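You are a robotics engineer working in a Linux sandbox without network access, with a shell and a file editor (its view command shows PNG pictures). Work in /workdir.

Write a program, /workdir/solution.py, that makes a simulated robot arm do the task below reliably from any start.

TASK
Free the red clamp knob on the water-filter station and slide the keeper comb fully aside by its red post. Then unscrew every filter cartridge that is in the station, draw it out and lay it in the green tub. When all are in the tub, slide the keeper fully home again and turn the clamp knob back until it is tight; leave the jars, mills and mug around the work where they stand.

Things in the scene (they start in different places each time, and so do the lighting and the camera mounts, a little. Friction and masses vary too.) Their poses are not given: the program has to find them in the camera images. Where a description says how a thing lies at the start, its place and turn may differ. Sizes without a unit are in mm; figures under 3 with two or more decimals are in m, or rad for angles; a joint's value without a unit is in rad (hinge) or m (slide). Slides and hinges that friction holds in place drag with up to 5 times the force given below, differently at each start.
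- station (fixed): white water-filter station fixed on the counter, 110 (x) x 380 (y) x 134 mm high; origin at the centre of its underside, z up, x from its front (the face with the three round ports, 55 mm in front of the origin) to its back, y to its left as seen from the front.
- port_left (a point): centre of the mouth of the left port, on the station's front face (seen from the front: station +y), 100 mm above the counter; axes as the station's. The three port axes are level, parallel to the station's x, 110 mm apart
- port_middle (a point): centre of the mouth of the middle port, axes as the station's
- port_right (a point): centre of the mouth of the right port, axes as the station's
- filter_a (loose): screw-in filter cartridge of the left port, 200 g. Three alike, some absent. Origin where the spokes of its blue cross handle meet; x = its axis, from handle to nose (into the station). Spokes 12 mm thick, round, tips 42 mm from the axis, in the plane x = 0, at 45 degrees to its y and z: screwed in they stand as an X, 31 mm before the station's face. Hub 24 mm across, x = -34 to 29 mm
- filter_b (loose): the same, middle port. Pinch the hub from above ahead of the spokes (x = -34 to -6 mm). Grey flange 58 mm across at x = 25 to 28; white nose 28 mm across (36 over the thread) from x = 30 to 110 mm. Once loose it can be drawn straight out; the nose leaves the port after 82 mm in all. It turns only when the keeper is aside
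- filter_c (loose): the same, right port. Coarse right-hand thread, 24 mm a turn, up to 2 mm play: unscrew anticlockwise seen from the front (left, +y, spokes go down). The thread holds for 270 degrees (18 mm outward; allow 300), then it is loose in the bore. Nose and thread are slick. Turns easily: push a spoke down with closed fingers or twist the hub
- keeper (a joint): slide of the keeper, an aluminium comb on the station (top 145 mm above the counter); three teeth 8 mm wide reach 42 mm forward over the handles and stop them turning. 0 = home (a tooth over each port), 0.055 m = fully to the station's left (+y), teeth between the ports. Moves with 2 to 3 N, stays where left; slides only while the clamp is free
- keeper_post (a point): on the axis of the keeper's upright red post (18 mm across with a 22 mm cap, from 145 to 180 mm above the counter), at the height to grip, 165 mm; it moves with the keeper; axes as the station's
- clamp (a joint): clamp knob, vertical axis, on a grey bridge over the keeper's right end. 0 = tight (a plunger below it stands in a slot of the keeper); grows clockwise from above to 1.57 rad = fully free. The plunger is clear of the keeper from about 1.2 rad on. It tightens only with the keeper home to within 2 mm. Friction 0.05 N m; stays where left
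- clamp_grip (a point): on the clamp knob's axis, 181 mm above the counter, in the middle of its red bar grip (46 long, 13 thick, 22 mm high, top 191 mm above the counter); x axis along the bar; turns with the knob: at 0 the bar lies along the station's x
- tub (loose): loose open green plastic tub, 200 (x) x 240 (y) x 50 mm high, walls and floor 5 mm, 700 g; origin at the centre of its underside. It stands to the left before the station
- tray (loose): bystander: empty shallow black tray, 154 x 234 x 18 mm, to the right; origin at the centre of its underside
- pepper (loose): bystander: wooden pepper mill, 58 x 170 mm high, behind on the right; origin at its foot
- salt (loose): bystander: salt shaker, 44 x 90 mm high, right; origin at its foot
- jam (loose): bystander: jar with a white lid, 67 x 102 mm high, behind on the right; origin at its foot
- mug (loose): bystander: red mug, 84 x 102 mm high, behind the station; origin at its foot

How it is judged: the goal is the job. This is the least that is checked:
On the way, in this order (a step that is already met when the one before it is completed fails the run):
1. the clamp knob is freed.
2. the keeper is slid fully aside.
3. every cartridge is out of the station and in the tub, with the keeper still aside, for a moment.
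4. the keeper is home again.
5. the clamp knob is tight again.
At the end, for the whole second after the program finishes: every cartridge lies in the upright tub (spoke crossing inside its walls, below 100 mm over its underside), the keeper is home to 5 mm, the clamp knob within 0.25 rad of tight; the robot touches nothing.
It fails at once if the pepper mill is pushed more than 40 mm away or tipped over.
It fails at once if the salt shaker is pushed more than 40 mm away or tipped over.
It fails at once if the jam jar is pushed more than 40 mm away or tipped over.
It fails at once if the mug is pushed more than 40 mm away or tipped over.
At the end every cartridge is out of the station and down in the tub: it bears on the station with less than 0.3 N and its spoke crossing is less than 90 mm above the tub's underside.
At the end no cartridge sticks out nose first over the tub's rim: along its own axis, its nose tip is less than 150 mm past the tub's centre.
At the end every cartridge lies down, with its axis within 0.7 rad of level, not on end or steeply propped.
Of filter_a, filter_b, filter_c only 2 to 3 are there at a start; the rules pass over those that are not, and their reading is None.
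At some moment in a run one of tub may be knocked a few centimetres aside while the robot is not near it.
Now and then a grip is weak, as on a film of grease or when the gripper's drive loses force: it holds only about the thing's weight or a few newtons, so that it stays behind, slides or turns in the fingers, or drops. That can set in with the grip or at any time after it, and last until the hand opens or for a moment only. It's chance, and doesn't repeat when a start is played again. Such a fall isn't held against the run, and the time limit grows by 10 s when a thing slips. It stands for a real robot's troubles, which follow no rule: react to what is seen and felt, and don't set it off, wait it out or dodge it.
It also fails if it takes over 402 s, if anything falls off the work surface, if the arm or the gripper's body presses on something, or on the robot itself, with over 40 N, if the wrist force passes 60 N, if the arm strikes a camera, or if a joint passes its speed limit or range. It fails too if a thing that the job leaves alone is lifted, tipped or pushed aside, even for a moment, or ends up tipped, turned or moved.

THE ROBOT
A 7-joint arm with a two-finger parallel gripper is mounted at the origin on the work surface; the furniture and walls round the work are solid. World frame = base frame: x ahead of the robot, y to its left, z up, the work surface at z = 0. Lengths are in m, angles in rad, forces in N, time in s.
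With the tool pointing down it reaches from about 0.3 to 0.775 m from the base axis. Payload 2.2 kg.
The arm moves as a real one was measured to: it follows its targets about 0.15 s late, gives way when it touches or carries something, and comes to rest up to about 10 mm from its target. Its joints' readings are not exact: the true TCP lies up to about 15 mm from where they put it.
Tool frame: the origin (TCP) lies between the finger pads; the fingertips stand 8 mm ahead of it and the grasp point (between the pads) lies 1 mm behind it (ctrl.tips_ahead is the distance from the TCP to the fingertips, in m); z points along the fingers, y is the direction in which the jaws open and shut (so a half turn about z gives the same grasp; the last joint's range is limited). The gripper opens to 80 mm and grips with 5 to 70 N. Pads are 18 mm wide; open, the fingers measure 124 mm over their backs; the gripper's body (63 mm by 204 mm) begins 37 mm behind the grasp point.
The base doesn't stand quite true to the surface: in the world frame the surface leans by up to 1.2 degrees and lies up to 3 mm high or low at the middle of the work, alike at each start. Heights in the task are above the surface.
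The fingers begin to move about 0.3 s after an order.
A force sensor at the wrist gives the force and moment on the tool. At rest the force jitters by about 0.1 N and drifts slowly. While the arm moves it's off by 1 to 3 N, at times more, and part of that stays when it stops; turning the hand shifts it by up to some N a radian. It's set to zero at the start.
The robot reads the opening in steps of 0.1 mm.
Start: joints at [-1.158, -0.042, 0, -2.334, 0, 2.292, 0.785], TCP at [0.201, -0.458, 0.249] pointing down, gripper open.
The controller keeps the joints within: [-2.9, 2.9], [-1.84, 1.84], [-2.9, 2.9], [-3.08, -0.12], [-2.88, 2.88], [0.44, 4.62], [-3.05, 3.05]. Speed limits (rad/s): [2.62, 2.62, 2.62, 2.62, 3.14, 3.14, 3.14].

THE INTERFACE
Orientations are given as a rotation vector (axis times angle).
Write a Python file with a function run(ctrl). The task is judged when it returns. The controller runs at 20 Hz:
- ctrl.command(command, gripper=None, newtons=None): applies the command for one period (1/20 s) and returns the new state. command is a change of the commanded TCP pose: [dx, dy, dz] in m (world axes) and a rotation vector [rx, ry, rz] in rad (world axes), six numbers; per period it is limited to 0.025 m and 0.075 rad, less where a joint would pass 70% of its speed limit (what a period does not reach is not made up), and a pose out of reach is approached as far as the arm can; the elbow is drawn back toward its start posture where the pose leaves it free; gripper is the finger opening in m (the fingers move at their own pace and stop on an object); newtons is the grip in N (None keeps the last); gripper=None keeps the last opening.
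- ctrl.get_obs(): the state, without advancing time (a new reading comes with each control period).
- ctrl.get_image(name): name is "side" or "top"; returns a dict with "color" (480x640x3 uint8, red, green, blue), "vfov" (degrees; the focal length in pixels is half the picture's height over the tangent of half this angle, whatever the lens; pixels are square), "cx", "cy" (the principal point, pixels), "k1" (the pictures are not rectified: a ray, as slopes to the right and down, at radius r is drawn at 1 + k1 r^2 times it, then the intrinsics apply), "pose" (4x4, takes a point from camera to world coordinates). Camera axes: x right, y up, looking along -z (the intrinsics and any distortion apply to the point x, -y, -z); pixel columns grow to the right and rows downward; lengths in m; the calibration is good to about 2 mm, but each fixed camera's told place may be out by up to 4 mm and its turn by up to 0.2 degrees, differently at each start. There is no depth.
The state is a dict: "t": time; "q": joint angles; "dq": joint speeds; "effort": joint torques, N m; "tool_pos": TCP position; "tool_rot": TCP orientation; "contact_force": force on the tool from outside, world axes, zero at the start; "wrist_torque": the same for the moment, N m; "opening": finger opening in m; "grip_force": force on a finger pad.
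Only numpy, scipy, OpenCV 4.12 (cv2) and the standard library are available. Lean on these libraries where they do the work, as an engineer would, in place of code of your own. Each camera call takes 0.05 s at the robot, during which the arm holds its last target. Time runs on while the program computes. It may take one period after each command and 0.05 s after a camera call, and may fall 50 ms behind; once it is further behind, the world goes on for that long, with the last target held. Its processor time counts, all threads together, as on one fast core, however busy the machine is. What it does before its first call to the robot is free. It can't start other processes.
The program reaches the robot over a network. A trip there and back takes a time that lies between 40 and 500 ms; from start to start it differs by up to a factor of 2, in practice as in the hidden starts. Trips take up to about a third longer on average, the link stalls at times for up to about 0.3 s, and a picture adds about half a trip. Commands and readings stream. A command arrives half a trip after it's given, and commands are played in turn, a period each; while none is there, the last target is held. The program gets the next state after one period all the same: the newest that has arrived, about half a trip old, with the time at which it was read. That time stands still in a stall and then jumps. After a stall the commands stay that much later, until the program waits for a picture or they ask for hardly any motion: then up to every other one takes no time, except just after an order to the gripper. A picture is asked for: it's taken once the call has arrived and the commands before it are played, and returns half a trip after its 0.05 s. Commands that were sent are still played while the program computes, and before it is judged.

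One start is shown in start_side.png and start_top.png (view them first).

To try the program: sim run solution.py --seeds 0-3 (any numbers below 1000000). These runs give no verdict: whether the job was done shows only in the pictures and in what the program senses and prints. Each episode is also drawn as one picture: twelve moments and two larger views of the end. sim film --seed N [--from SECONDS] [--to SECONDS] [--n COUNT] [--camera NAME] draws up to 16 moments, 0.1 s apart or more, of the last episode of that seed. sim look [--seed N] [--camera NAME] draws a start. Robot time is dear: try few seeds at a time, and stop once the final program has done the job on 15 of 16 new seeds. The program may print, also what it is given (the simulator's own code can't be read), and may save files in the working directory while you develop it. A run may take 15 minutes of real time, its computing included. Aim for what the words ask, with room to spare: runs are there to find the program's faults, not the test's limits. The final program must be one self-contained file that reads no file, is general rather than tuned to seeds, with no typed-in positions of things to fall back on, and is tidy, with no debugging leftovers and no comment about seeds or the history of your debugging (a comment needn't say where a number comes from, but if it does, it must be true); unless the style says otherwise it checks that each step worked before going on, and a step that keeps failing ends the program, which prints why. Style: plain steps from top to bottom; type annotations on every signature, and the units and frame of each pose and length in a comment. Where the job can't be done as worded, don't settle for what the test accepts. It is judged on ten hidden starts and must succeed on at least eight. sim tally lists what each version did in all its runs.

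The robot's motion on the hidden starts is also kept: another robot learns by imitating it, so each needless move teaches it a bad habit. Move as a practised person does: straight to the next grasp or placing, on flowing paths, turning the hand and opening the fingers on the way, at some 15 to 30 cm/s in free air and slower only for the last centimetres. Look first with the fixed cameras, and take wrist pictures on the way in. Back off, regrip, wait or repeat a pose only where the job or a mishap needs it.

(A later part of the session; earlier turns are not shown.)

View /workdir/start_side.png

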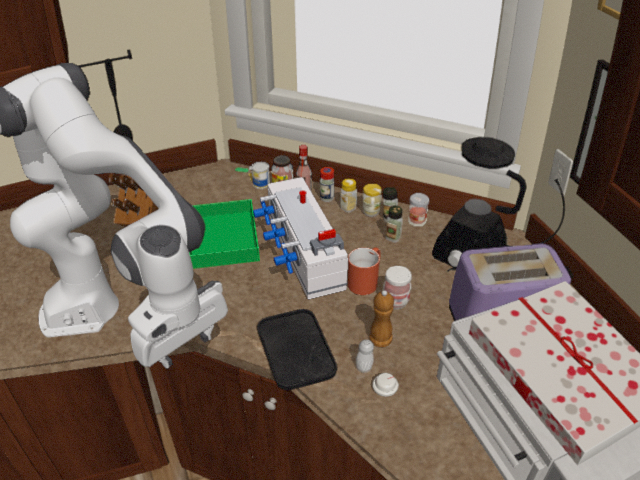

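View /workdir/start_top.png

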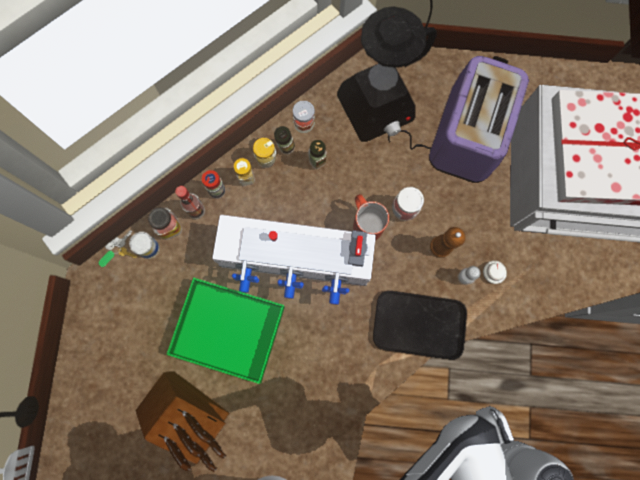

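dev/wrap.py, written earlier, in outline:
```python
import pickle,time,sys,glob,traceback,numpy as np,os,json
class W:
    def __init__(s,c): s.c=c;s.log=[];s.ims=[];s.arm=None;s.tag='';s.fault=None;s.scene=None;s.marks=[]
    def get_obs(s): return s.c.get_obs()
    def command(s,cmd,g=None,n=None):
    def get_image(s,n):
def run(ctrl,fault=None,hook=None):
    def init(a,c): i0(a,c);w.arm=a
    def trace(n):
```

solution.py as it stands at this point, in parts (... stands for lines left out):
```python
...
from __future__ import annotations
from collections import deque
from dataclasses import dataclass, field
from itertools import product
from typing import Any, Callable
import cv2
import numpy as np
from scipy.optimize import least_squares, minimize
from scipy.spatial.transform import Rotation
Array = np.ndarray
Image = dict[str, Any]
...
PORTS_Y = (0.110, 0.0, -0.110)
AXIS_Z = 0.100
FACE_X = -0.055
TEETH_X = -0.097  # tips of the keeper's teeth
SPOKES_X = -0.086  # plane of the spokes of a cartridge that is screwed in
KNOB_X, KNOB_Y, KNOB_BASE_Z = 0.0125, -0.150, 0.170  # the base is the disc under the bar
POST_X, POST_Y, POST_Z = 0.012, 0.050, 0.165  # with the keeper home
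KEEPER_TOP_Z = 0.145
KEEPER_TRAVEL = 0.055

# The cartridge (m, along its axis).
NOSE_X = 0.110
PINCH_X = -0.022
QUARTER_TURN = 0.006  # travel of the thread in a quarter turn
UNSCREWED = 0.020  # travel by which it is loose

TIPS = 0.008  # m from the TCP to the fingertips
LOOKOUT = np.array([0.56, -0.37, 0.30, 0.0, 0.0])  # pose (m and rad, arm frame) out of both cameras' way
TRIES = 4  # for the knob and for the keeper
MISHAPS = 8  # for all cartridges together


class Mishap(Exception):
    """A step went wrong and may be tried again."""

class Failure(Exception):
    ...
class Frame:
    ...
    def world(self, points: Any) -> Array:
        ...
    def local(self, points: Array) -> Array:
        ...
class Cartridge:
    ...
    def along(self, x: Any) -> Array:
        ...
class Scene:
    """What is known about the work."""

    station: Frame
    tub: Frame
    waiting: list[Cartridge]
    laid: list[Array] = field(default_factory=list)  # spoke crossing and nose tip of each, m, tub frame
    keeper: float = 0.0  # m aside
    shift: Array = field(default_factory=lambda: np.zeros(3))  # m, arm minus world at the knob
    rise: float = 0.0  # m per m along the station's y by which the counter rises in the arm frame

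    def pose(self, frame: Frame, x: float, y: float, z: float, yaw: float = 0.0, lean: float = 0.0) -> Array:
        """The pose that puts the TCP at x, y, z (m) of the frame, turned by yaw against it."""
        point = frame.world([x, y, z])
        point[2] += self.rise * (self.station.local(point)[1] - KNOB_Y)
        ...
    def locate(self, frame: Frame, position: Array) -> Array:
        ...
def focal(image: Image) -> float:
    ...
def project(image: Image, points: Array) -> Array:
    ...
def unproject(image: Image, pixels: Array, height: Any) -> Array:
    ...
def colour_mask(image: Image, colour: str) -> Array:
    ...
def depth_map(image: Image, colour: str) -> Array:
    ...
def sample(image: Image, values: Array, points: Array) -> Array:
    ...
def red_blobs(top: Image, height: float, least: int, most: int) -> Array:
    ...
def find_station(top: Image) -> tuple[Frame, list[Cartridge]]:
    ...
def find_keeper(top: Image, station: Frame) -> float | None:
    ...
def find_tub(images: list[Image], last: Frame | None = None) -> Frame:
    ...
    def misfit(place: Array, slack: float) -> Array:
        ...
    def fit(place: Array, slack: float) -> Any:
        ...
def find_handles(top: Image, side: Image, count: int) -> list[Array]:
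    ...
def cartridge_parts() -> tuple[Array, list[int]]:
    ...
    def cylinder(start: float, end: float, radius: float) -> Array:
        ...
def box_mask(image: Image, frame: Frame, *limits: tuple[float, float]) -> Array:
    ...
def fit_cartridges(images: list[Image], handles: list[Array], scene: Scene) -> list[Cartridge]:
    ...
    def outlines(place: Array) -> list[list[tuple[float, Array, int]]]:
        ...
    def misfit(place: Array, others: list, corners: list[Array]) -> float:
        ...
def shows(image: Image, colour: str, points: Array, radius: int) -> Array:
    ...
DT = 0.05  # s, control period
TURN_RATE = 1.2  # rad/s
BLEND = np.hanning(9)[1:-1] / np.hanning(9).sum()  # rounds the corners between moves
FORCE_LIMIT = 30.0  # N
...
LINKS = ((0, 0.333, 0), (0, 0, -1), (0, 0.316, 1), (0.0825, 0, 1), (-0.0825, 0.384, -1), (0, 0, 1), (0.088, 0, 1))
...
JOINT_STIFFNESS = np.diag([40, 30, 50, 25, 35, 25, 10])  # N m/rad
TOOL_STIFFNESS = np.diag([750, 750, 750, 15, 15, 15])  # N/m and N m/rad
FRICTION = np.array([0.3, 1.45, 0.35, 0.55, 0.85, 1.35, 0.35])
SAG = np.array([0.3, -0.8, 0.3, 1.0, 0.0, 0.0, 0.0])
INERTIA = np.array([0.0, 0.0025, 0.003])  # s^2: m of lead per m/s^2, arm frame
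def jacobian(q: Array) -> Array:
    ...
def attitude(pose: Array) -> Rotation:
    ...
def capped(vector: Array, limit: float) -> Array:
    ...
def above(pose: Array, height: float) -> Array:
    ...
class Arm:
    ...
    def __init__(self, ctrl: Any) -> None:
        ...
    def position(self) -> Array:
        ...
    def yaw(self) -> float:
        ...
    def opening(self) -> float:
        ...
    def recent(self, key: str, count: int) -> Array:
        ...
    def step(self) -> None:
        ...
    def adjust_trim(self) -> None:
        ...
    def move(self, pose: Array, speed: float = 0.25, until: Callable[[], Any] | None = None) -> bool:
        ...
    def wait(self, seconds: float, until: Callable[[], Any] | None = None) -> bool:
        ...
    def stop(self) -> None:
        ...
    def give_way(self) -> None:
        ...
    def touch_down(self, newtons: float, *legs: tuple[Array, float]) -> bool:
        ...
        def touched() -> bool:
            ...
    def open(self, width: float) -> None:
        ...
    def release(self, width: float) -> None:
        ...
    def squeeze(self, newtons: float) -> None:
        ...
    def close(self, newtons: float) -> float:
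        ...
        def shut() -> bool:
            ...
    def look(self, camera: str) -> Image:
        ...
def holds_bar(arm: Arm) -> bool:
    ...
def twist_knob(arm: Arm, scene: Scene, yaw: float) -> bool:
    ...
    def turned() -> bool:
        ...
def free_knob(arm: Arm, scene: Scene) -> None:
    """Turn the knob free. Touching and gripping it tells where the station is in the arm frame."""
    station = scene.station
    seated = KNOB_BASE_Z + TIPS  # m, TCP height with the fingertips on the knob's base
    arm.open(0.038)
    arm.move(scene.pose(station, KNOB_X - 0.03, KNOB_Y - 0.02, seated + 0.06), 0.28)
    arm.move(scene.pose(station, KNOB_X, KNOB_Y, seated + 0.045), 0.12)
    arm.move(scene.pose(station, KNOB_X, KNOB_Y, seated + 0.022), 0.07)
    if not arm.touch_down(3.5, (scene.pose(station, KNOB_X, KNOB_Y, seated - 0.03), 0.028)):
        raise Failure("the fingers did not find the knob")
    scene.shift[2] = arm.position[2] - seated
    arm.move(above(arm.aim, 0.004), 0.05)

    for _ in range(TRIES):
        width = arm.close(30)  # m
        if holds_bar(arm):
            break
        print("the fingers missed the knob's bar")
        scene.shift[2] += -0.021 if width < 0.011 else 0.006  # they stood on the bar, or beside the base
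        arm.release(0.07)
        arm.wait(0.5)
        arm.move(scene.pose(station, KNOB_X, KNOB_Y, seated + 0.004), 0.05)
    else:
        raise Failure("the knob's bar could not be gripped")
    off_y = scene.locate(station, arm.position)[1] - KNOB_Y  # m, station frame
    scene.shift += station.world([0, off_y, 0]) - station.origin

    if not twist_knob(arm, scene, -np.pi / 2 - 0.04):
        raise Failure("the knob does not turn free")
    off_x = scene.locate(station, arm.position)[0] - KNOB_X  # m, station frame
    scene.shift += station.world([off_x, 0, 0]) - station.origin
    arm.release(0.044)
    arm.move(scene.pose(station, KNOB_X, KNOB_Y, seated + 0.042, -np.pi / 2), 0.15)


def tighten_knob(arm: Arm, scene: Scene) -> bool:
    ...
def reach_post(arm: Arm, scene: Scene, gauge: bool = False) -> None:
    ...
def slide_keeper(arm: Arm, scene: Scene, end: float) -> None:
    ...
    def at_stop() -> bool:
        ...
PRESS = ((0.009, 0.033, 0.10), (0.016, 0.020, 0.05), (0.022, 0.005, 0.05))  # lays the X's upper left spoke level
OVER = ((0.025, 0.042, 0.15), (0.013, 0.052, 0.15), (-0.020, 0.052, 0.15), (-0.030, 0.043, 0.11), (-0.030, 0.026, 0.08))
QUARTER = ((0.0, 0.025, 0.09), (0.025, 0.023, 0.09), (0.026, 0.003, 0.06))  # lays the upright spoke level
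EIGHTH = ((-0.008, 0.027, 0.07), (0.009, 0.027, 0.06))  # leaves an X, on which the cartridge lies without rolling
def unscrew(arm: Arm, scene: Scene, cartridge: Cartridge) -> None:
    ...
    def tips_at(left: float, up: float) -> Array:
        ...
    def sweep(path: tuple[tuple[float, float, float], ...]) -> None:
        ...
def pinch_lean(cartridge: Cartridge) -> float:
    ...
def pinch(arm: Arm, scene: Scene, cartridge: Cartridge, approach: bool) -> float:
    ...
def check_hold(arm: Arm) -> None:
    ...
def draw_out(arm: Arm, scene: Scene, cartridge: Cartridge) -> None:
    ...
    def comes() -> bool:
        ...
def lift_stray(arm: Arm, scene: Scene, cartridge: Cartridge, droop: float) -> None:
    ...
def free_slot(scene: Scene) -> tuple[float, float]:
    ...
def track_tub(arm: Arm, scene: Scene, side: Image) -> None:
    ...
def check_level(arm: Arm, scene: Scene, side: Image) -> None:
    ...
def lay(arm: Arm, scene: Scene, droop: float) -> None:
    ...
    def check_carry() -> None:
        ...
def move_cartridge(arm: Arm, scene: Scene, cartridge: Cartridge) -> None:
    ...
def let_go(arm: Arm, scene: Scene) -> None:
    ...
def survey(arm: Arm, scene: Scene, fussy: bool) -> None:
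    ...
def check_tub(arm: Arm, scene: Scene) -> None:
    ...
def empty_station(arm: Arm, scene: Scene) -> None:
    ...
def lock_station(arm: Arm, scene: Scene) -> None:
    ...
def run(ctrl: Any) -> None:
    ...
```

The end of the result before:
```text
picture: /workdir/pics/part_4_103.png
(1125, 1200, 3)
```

```bash
cd /workdir; python3 -c "
import cv2,numpy as np
im=cv2.imread('pics/part_4_103.png');print(im.shape)
H,W=im.shape[:2];nc=4 if W>H*1.5 else 3;w=W//nc;h=w*3//4;o=[]
for r in range(H//h):
  o.append(np.hstack([cv2.resize(im[r*h+int(.38*h):r*h+int(.6*h),c*w+int(.42*w):c*w+int(.62*w)],(380,320),interpolation=cv2.INTER_CUBIC) for c in range(nc)]))
cv2.imwrite('dev/p.png',np.vstack(o))"
```

View /workdir/dev/p.png

```text
(675, 1200, 3)
```

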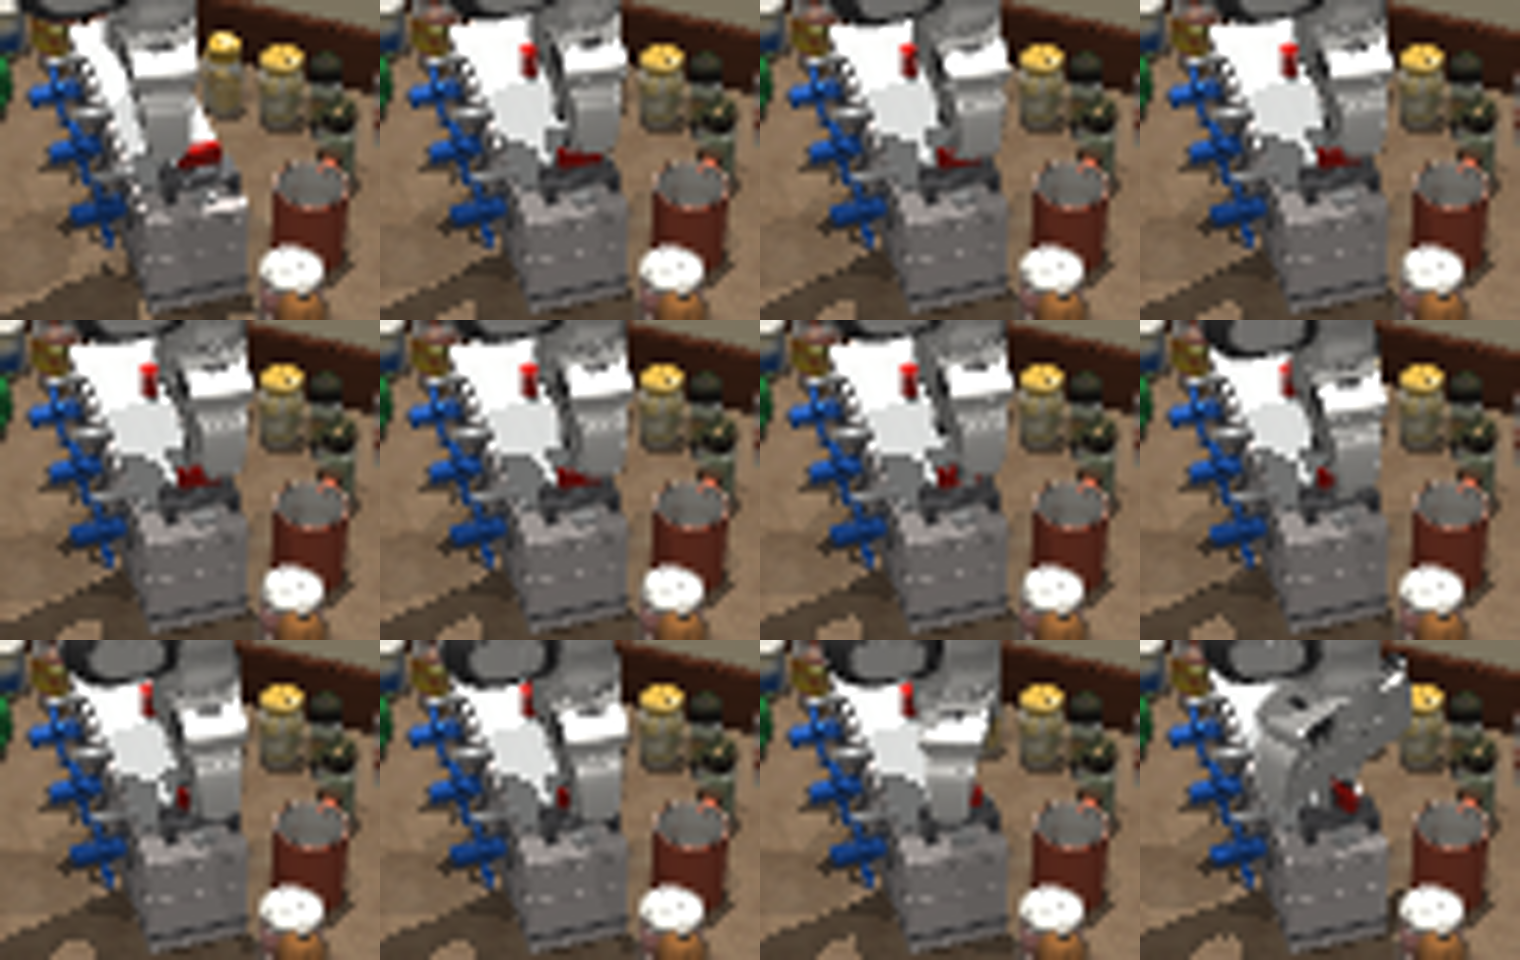

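```bash
cd /workdir; cat > dev/knob.py <<'EOF'
import sys;sys.path.insert(0,'/workdir/dev')
import wrap
def run(ctrl):
    def hook(m,w):
        def stop(*a,**k): raise m.Failure('probe')
        m.reach_post=stop
    wrap.run(ctrl,None,hook)
EOF
sim run dev/knob.py --seeds 103 | tee dev/out.txt; python3 - <<'EOF'
import pickle,numpy as np,sys,glob
sys.path.insert(0,'.');import solution as S
np.set_printoptions(precision=1,suppress=True,linewidth=170)
for f in sorted(glob.glob('data/run*.pkl')):
    L,I=pickle.load(open(f,'rb'));s=I[-1].get('scene')
    if not s: continue
    st=S.Frame(*s['st']);k=next(i for i,l in enumerate(L) if i>30 and l['tool_pos'][2]<0.207)
    sc=S.Scene(st,None,[],shift=s['shift'])
    print(f,st.origin[:2]*1e3,'shift',s['shift']*1e3,'err at bar top',(sc.locate(st,L[k]['tool_pos'])-[S.KNOB_X,S.KNOB_Y,0])[:2]*1e3,'track',(L[k]['tool_pos']-L[k]['goal'][:3])[:2]*1e3)
EOF
```

```text
seed 103: ran (12.22 s)
  peaks (forces smoothed over 0.04 s; joint_speed as a share of its limit): {'wrist_N': 18.65, 'joint_speed': 0.35}
  printed:
    the fingers missed the knob's bar
      twist_knob 6.9-8.8 F9 yaw -1.543 open 12.9
      free_knob 0.0-9.6 F23 shift [  3.0296 -13.0355   7.6106] rise 0.0000
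    stopped: probe
    /workdir/data/run22923773.pkl
seed 103 drawn, picture: /workdir/pics/film_35_103.png
1 run
data/run22628898.pkl [661.2  -1.8] shift [-0.6 -5.1  5.9] err at bar top [-1.4  7.6] track [-1.1  2.7]
data/run22634618.pkl [652.3  -8.9] shift [ 1.7 -2.6  6. ] err at bar top [-3.1  5.4] track [-1.5  2.7]
data/run22659105.pkl [652.3  -8.9] shift [ 1.7 -2.4  6. ] err at bar top [-3.1  5.1] track [-1.5  2.7]
data/run22689059.pkl [661.2  -1.8] shift [-0.2 -5.7  5.9] err at bar top [0.7 5.4] track [ 1.2 -0.4]
data/run22693817.pkl [652.3  -8.9] shift [ 2.  -2.6  6.4] err at bar top [-1.4  2. ] track [ 0.6 -0.6]
data/run22714769.pkl [661.2  -1.8] shift [-0.3 -5.7  5.9] err at bar top [0.7 5.5] track [ 1.2 -0.4]
data/run22718139.pkl [652.3  -8.9] shift [ 2.  -2.9  6.4] err at bar top [-1.4  2.3] track [ 0.6 -0.6]
data/run22737260.pkl [666.6  -0.5] shift [ 1.5 -4.2  6.5] err at bar top [-2.7  4.3] track [-1.   0.2]
data/run22737826.pkl [664.7  -7.9] shift [-2.6 -6.9  6.1] err at bar top [3.5 5.7] track [ 0.9 -1.2]
data/run22738038.pkl [605.2  30. ] shift [ 3.7 -4.   6. ] err at bar top [-4.3  5.3] track [-0.8  1.1]
data/run22738133.pkl [669.5  37.4] shift [ 1.5 -5.9  6.3] err at bar top [-1.7  6.4] track [0.3 0.6]
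data/run22747087.pkl [667.1   4.2] shift [ 2.9 -6.8  5.9] err at bar top [-3.5  6.3] track [ 0.2 -0.1]
data/run22748778.pkl [647.9   9.9] shift [ 7.6 -4.   6.1] err at bar top [-7.8  3.1] track [0.4 0.1]
data/run22783697.pkl [669.5  37.4] shift [ 1.3 -6.   6.3] err at bar top [-1.6  6.5] track [0.3 0.6]
data/run22805421.pkl [666.6  -0.5] shift [ 1.4 -4.   6.5] err at bar top [-2.6  4.1] track [-1.   0.2]
data/run22862890.pkl [669.5  37.4] shift [ 1.7 -5.9  6.3] err at bar top [-1.9  6.4] track [0.3 0.6]
data/run22867476.pkl [666.6  -0.5] shift [ 1.7 -4.2  6.5] err at bar top [-2.9  4.3] track [-1.   0.2]
data/run22890306.pkl [669.7   4.1] shift [ -7.4 -18.6   7.7] err at bar top [ 8.5 17.5] track [ 0.9 -1. ]
data/run22923773.pkl [670.4  25.1] shift [  3.  -13.    7.6] err at bar top [-3.4 12.4] track [ 1.1 -0.3]
```

```bash
cd /workdir; python3 - <<'EOF'
s=open('solution.py').read()
def rep(a,b):
    global s
    assert s.count(a)==1,a
    s=s.replace(a,b)
rep("default_factory=lambda: np.zeros(3))","default_factory=USUAL_SHIFT.copy)")
rep('''TIPS = 0.008  # m from the TCP to the fingertips
''','''TIPS = 0.008  # m from the TCP to the fingertips
USUAL_SHIFT = np.array([0.002, -0.006, 0.0])  # m, arm minus world: the mean level error, until touch tells better
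''')
rep("+= -0.021 if","+= -0.022 if")
open('solution.py','w').write(s)
EOF
cat > dev/ends.py <<'EOF'
import sys,cv2,numpy as np
o=[]
for f in sys.argv[1:]:
    im=cv2.imread(f);r=np.hstack([im[820:1080,70:450],im[820:1080,700:1060]]);r=cv2.resize(r,None,fx=1.3,fy=1.3,interpolation=cv2.INTER_CUBIC)
    cv2.putText(r,f.split('_')[-1][:-4],(4,20),0,.7,(0,255,255),2);o.append(r)
if len(o)%2:o.append(o[0]*0)
cv2.imwrite('dev/e.png',np.vstack([np.hstack(o[i:i+2]) for i in range(0,len(o),2)]))
EOF
awk 'length>120' solution.py; sim run solution.py --seeds 104-107 | tee dev/out.txt; python3 dev/ends.py pics/film_34_10[012].png $(grep -o '/workdir/pics.*png' dev/out.txt)
```

View /workdir/dev/e.png

```text
seed 104: ran (78.73 s)
  peaks (forces smoothed over 0.04 s; joint_speed as a share of its limit): {'wrist_N': 19.2, 'joint_speed': 0.41}
  printed:
    done: 3 cartridges in the tub, keeper home, knob tight
seed 105: ran (63.88 s)
  peaks (forces smoothed over 0.04 s; joint_speed as a share of its limit): {'wrist_N': 25.07, 'joint_speed': 0.38}
  printed:
    done: 2 cartridges in the tub, keeper home, knob tight
seed 106: ran (64.03 s)
  peaks (forces smoothed over 0.04 s; joint_speed as a share of its limit): {'wrist_N': 21.35, 'joint_speed': 0.39}
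  printed:
    done: 2 cartridges in the tub, keeper home, knob tight
seed 107: ran (80.94 s)
  peaks (forces smoothed over 0.04 s; joint_speed as a share of its limit): {'wrist_N': 23.67, 'joint_speed': 0.38}
  printed:
    done: 3 cartridges in the tub, keeper home, knob tight
seed 104 drawn, picture: /workdir/pics/film_39_104.png
seed 105 drawn, picture: /workdir/pics/film_39_105.png
seed 106 drawn, picture: /workdir/pics/film_39_106.png
seed 107 drawn, picture: /workdir/pics/film_39_107.png
4 run
```

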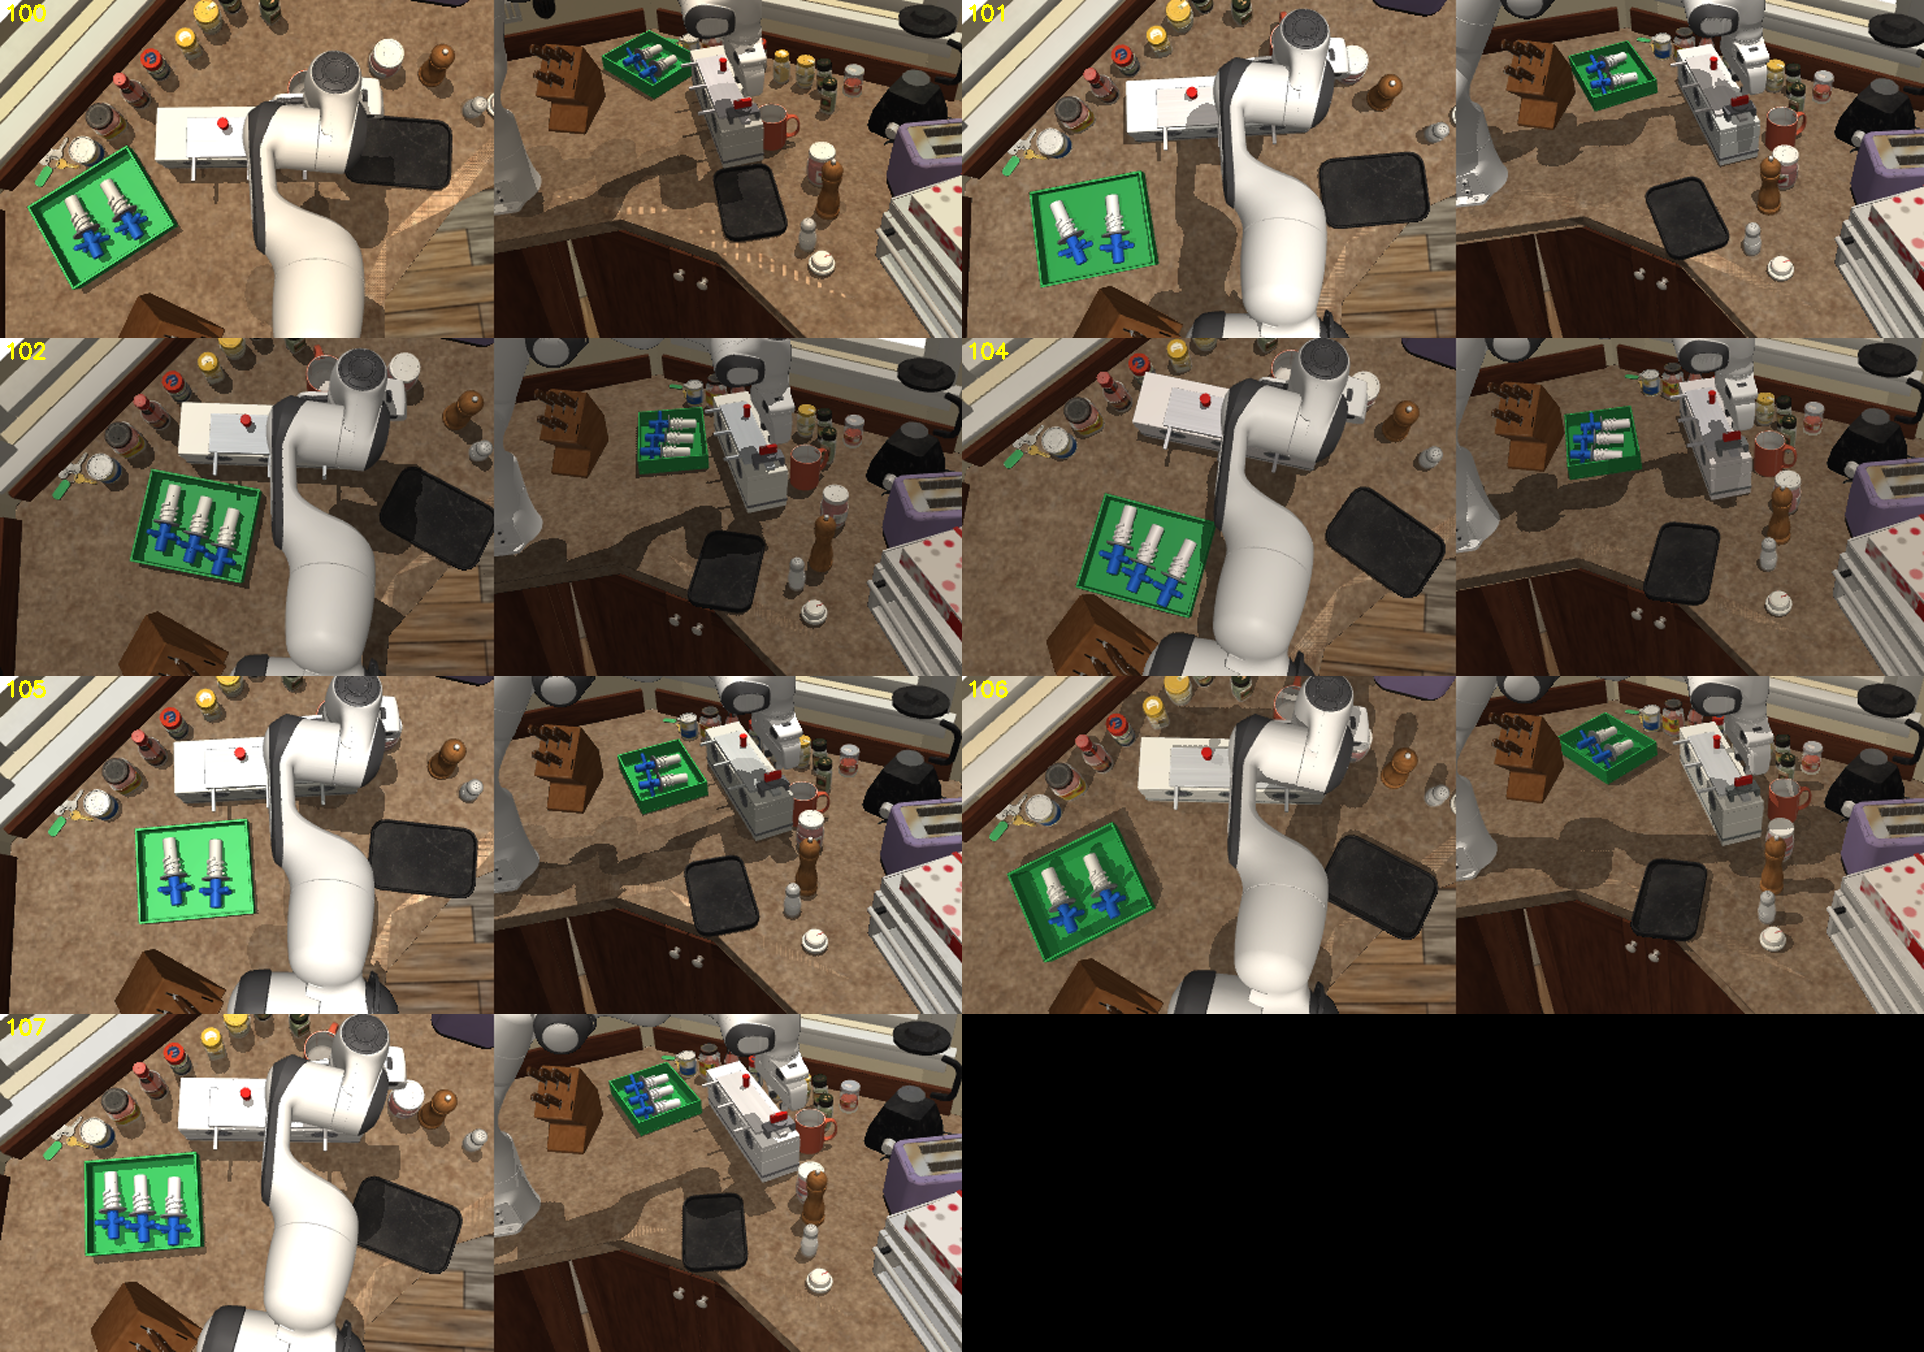

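```bash
cd /workdir; sim run solution.py --seeds 108-111 | tee dev/out.txt; python3 dev/ends.py $(grep -o '/workdir/pics.*png' dev/out.txt)
```

View /workdir/dev/e.png

```text
seed 108: ran (80.6 s)
  peaks (forces smoothed over 0.04 s; joint_speed as a share of its limit): {'wrist_N': 26.99, 'joint_speed': 0.4}
  printed:
    done: 3 cartridges in the tub, keeper home, knob tight
seed 109: ran (62.62 s)
  peaks (forces smoothed over 0.04 s; joint_speed as a share of its limit): {'wrist_N': 22.96, 'joint_speed': 0.35}
  printed:
    done: 2 cartridges in the tub, keeper home, knob tight
seed 110: ran (73.85 s, 0.12 s of it while the program computed)
  peaks (forces smoothed over 0.04 s; joint_speed as a share of its limit): {'wrist_N': 20.61, 'joint_speed': 0.35}
  printed:
    the grip on the hub is too weak: taking a new look
    done: 2 cartridges in the tub, keeper home, knob tight
seed 111: ran (64.32 s)
  peaks (forces smoothed over 0.04 s; joint_speed as a share of its limit): {'wrist_N': 24.39, 'joint_speed': 0.35}
  printed:
    done: 2 cartridges in the tub, keeper home, knob tight
seed 108 drawn, picture: /workdir/pics/film_43_108.png
seed 109 drawn, picture: /workdir/pics/film_43_109.png
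seed 110 drawn, picture: /workdir/pics/film_43_110.png
seed 111 drawn, picture: /workdir/pics/film_43_111.png
4 run
```

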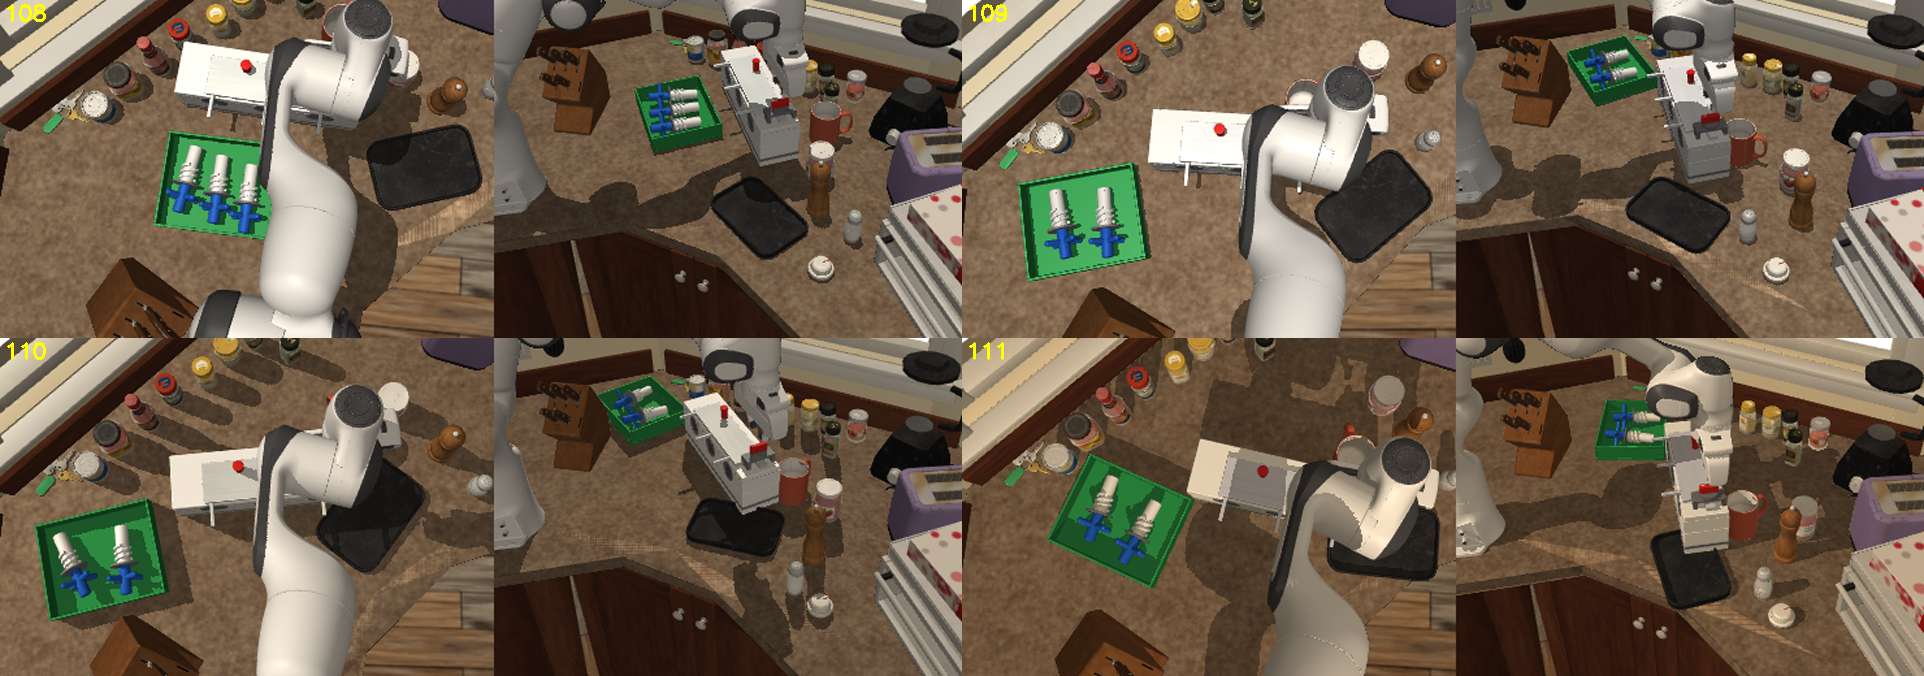

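```bash
cd /workdir; sim run solution.py --seeds 112-115 | tee dev/out.txt; python3 dev/ends.py $(grep -o '/workdir/pics.*png' dev/out.txt)
```

View /workdir/dev/e.png

```text
seed 112: ran (77.57 s)
  peaks (forces smoothed over 0.04 s; joint_speed as a share of its limit): {'wrist_N': 18.89, 'joint_speed': 0.35}
  printed:
    done: 3 cartridges in the tub, keeper home, knob tight
seed 113: ran (76.17 s)
  peaks (forces smoothed over 0.04 s; joint_speed as a share of its limit): {'wrist_N': 19.0, 'joint_speed': 0.37}
  printed:
    done: 3 cartridges in the tub, keeper home, knob tight
seed 114: ran (76.38 s)
  peaks (forces smoothed over 0.04 s; joint_speed as a share of its limit): {'wrist_N': 20.62, 'joint_speed': 0.37}
  printed:
    done: 3 cartridges in the tub, keeper home, knob tight
seed 115: ran (77.15 s)
  peaks (forces smoothed over 0.04 s; joint_speed as a share of its limit): {'wrist_N': 22.6, 'joint_speed': 0.35}
  printed:
    done: 3 cartridges in the tub, keeper home, knob tight
seed 112 drawn, picture: /workdir/pics/film_47_112.png
seed 113 drawn, picture: /workdir/pics/film_47_113.png
seed 114 drawn, picture: /workdir/pics/film_47_114.png
seed 115 drawn, picture: /workdir/pics/film_47_115.png
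4 run
```

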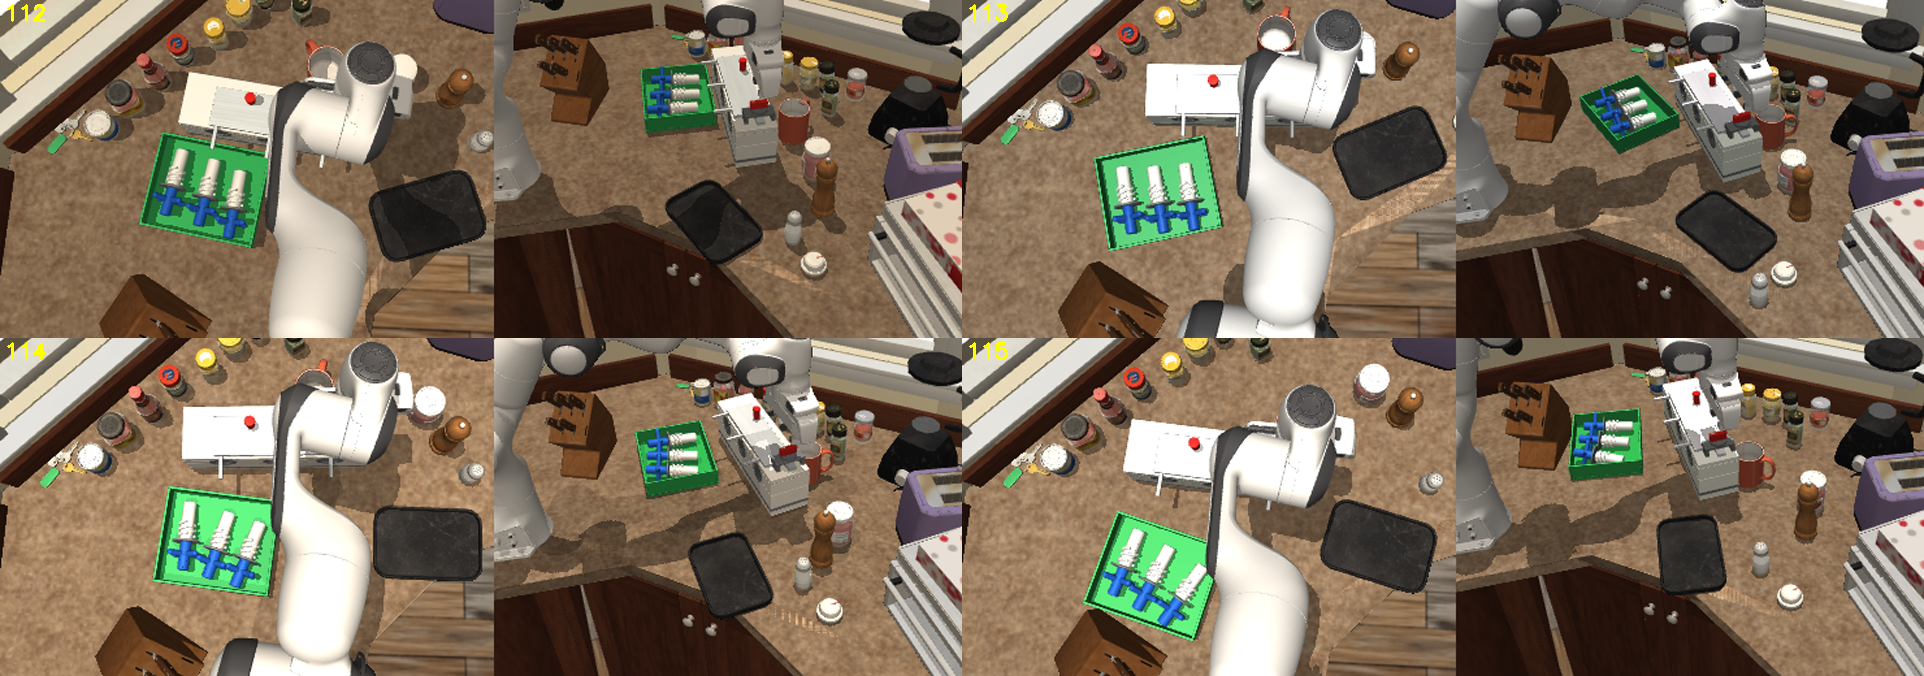

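```bash
cd /workdir; sim run solution.py --seeds 116-119 | tee dev/out.txt; python3 dev/ends.py $(grep -o '/workdir/pics.*png' dev/out.txt); sim tally
```

View /workdir/dev/e.png

```text
seed 116: ran (63.08 s)
  peaks (forces smoothed over 0.04 s; joint_speed as a share of its limit): {'wrist_N': 23.13, 'joint_speed': 0.37}
  printed:
    done: 2 cartridges in the tub, keeper home, knob tight
seed 117: ran (86.62 s, 0.33 s of it while the program computed)
  peaks (forces smoothed over 0.04 s; joint_speed as a share of its limit): {'wrist_N': 20.16, 'joint_speed': 0.38}
  printed:
    the grip on the hub is too weak: taking a new look
    done: 3 cartridges in the tub, keeper home, knob tight
seed 118: ran (60.72 s)
  peaks (forces smoothed over 0.04 s; joint_speed as a share of its limit): {'wrist_N': 25.01, 'joint_speed': 0.39}
  printed:
    done: 2 cartridges in the tub, keeper home, knob tight
seed 119: ran (89.59 s, 0.28 s of it while the program computed)
  peaks (forces smoothed over 0.04 s; joint_speed as a share of its limit): {'wrist_N': 24.47, 'joint_speed': 0.38}
  printed:
    the grip on the hub is too weak: taking a new look
    done: 3 cartridges in the tub, keeper home, knob tight
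seed 116 drawn, picture: /workdir/pics/film_51_116.png
seed 117 drawn, picture: /workdir/pics/film_51_117.png
seed 118 drawn, picture: /workdir/pics/film_51_118.png
seed 119 drawn, picture: /workdir/pics/film_51_119.png
4 run
version 1, dev/probe.py: 6 runs, on seeds 0-5; peak wrist force 0 N, highest fall 0 mm, largest shift of a thing to be left alone 0 mm
version 2, dev/dyn.py: 1 runs, on seeds 4; peak wrist force 13 N, highest fall 0 mm, largest shift of a thing to be left alone 0 mm
version 3, dev/wrap.py: 2 runs, on seeds 3; peak wrist force 46 N, highest fall 1 mm, largest shift of a thing to be left alone 0 mm
version 4, dev/wrap.py: 6 runs, on seeds 2-3; peak wrist force 35 N, highest fall 25 mm, largest shift of a thing to be left alone 0 mm
version 5, dev/exp.py: 1 runs, on seeds 3; peak wrist force 29 N, highest fall 0 mm, largest shift of a thing to be left alone 0 mm
version 6, dev/wrap.py: 8 runs, on seeds 2-3,6-11; peak wrist force 25 N, highest fall 4 mm, largest shift of a thing to be left alone 0 mm
version 7, dev/fault.py: 6 runs, on seeds 6-7,9; peak wrist force 33 N, highest fall 65 mm, largest shift of a thing to be left alone 1 mm
version 8, solution.py: 4 runs, on seeds 100-103; peak wrist force 24 N, highest fall 9 mm, largest shift of a thing to be left alone 0 mm
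version 9, dev/knob.py: 1 runs, on seeds 103; peak wrist force 19 N, highest fall 0 mm, largest shift of a thing to be left alone 0 mm
version 10, solution.py as it stands: 16 runs, on seeds 104-119; peak wrist force 27 N, highest fall 9 mm, largest shift of a thing to be left alone 1 mm
```

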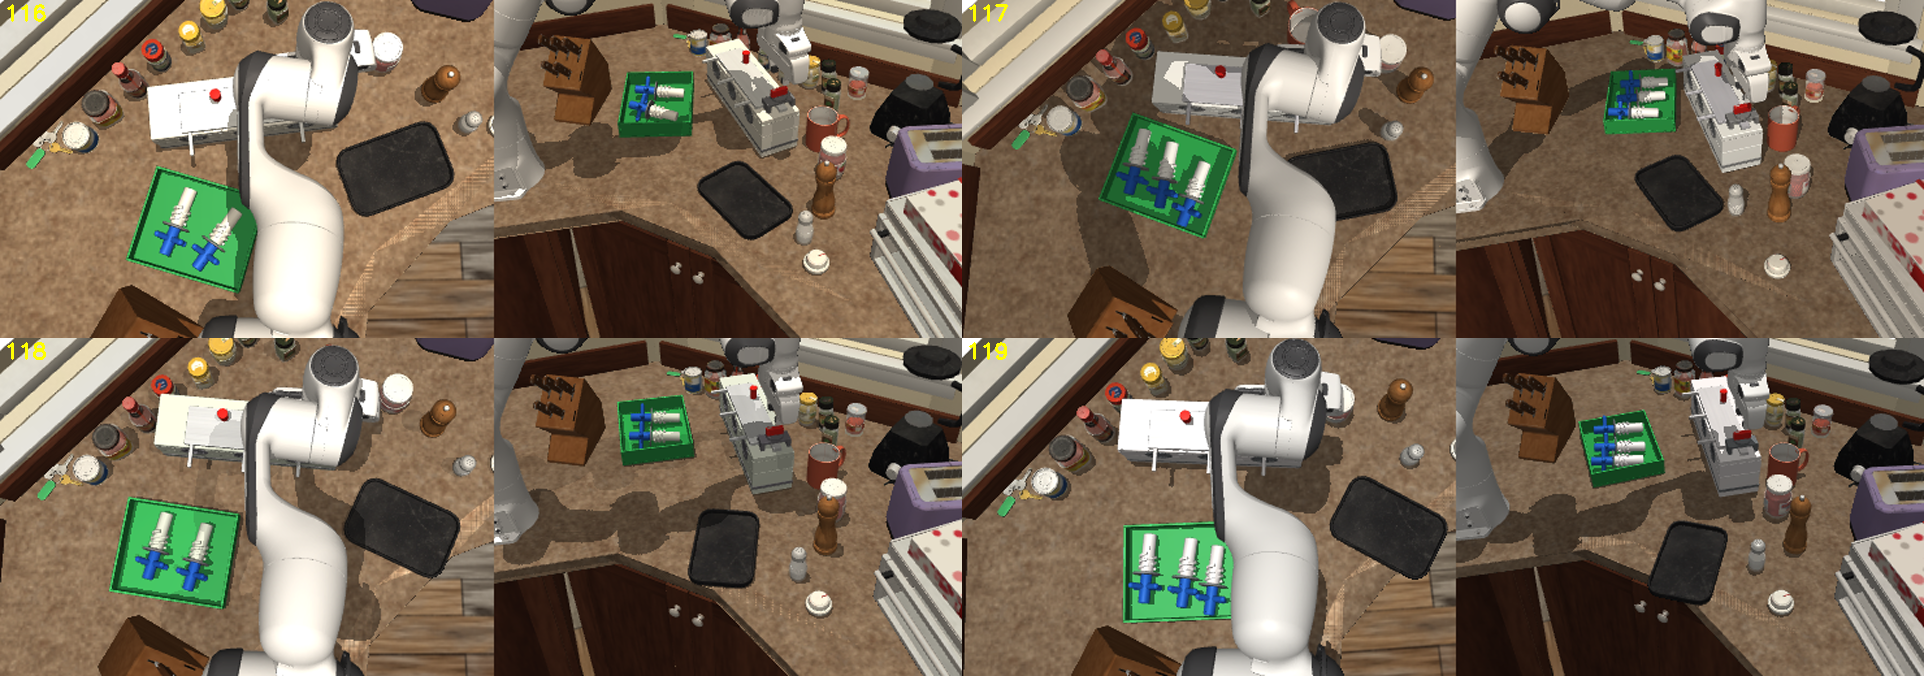

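```bash
cd /workdir; python3 - <<'EOF'
import ast,glob,cv2,numpy as np
src=open('solution.py').read();t=ast.parse(src)
print('unannotated',[n.name for n in ast.walk(t) if isinstance(n,ast.FunctionDef) and (n.returns is None or any(a.annotation is None and a.arg!='self' for a in n.args.args))])
names={n.id for n in ast.walk(t) if isinstance(n,ast.Name) and isinstance(n.ctx,ast.Load)}|{n.attr for n in ast.walk(t) if isinstance(n,ast.Attribute)}
print('unused',[n.name for n in ast.walk(t) if isinstance(n,(ast.FunctionDef,ast.ClassDef)) and n.name not in names],[a.asname or a.name for n in t.body if isinstance(n,(ast.Import,ast.ImportFrom)) for a in n.names if (a.asname or a.name) not in names])
o=[]
for s in range(104,120):
    im=cv2.imread(glob.glob(f'pics/film_*_{s}.png')[-1]);a,b=im[:225,:300],im[450:675,900:1200]
    m=np.dstack([cv2.cvtColor(x,cv2.COLOR_BGR2GRAY) for x in (a,b,b)])[70:205,75:215];m=cv2.resize(m,None,fx=2.6,fy=2.6,interpolation=cv2.INTER_CUBIC);cv2.putText(m,str(s),(4,20),0,.7,(0,255,255),2);o.append(m)
cv2.imwrite('dev/p.png',np.vstack([np.hstack(o[i:i+4]) for i in range(0,16,4)]))
EOF
```

View /workdir/dev/p.png

```text
unannotated []
unused ['run', '__init__'] ['annotations']
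```

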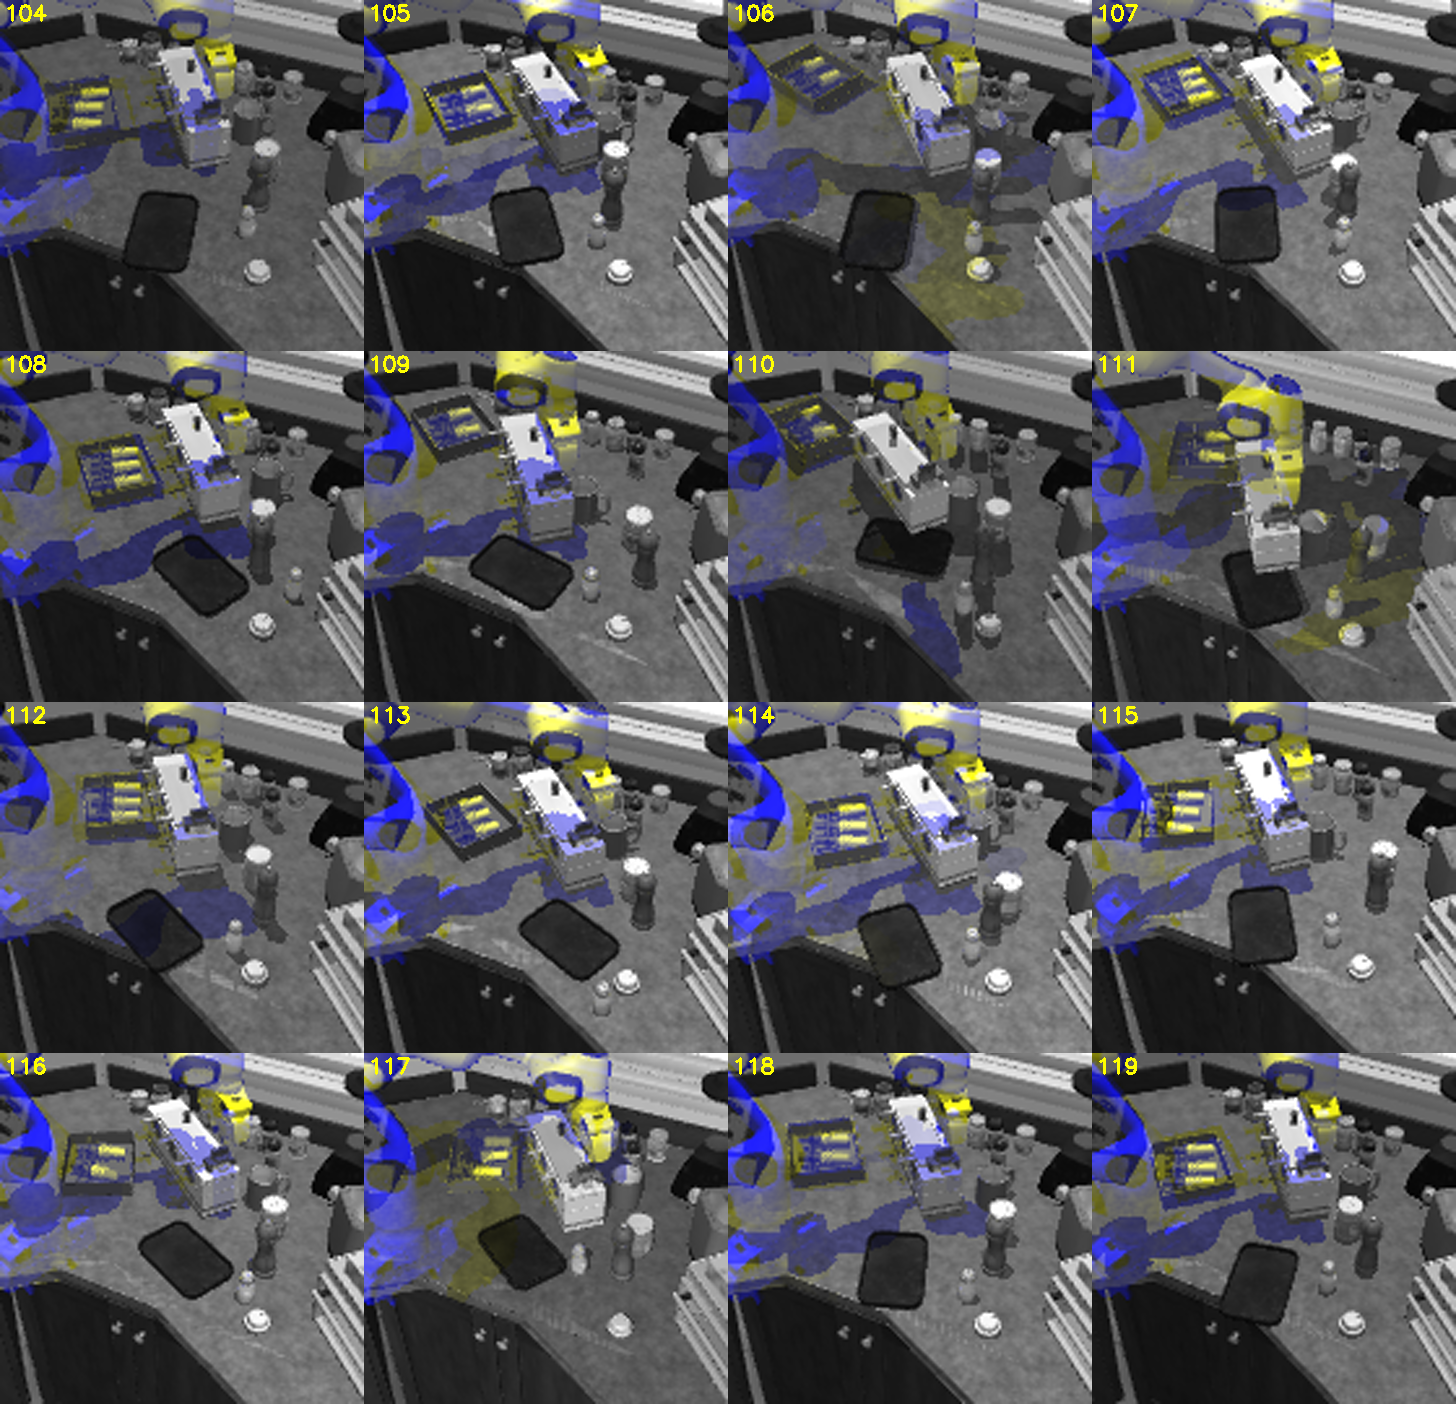

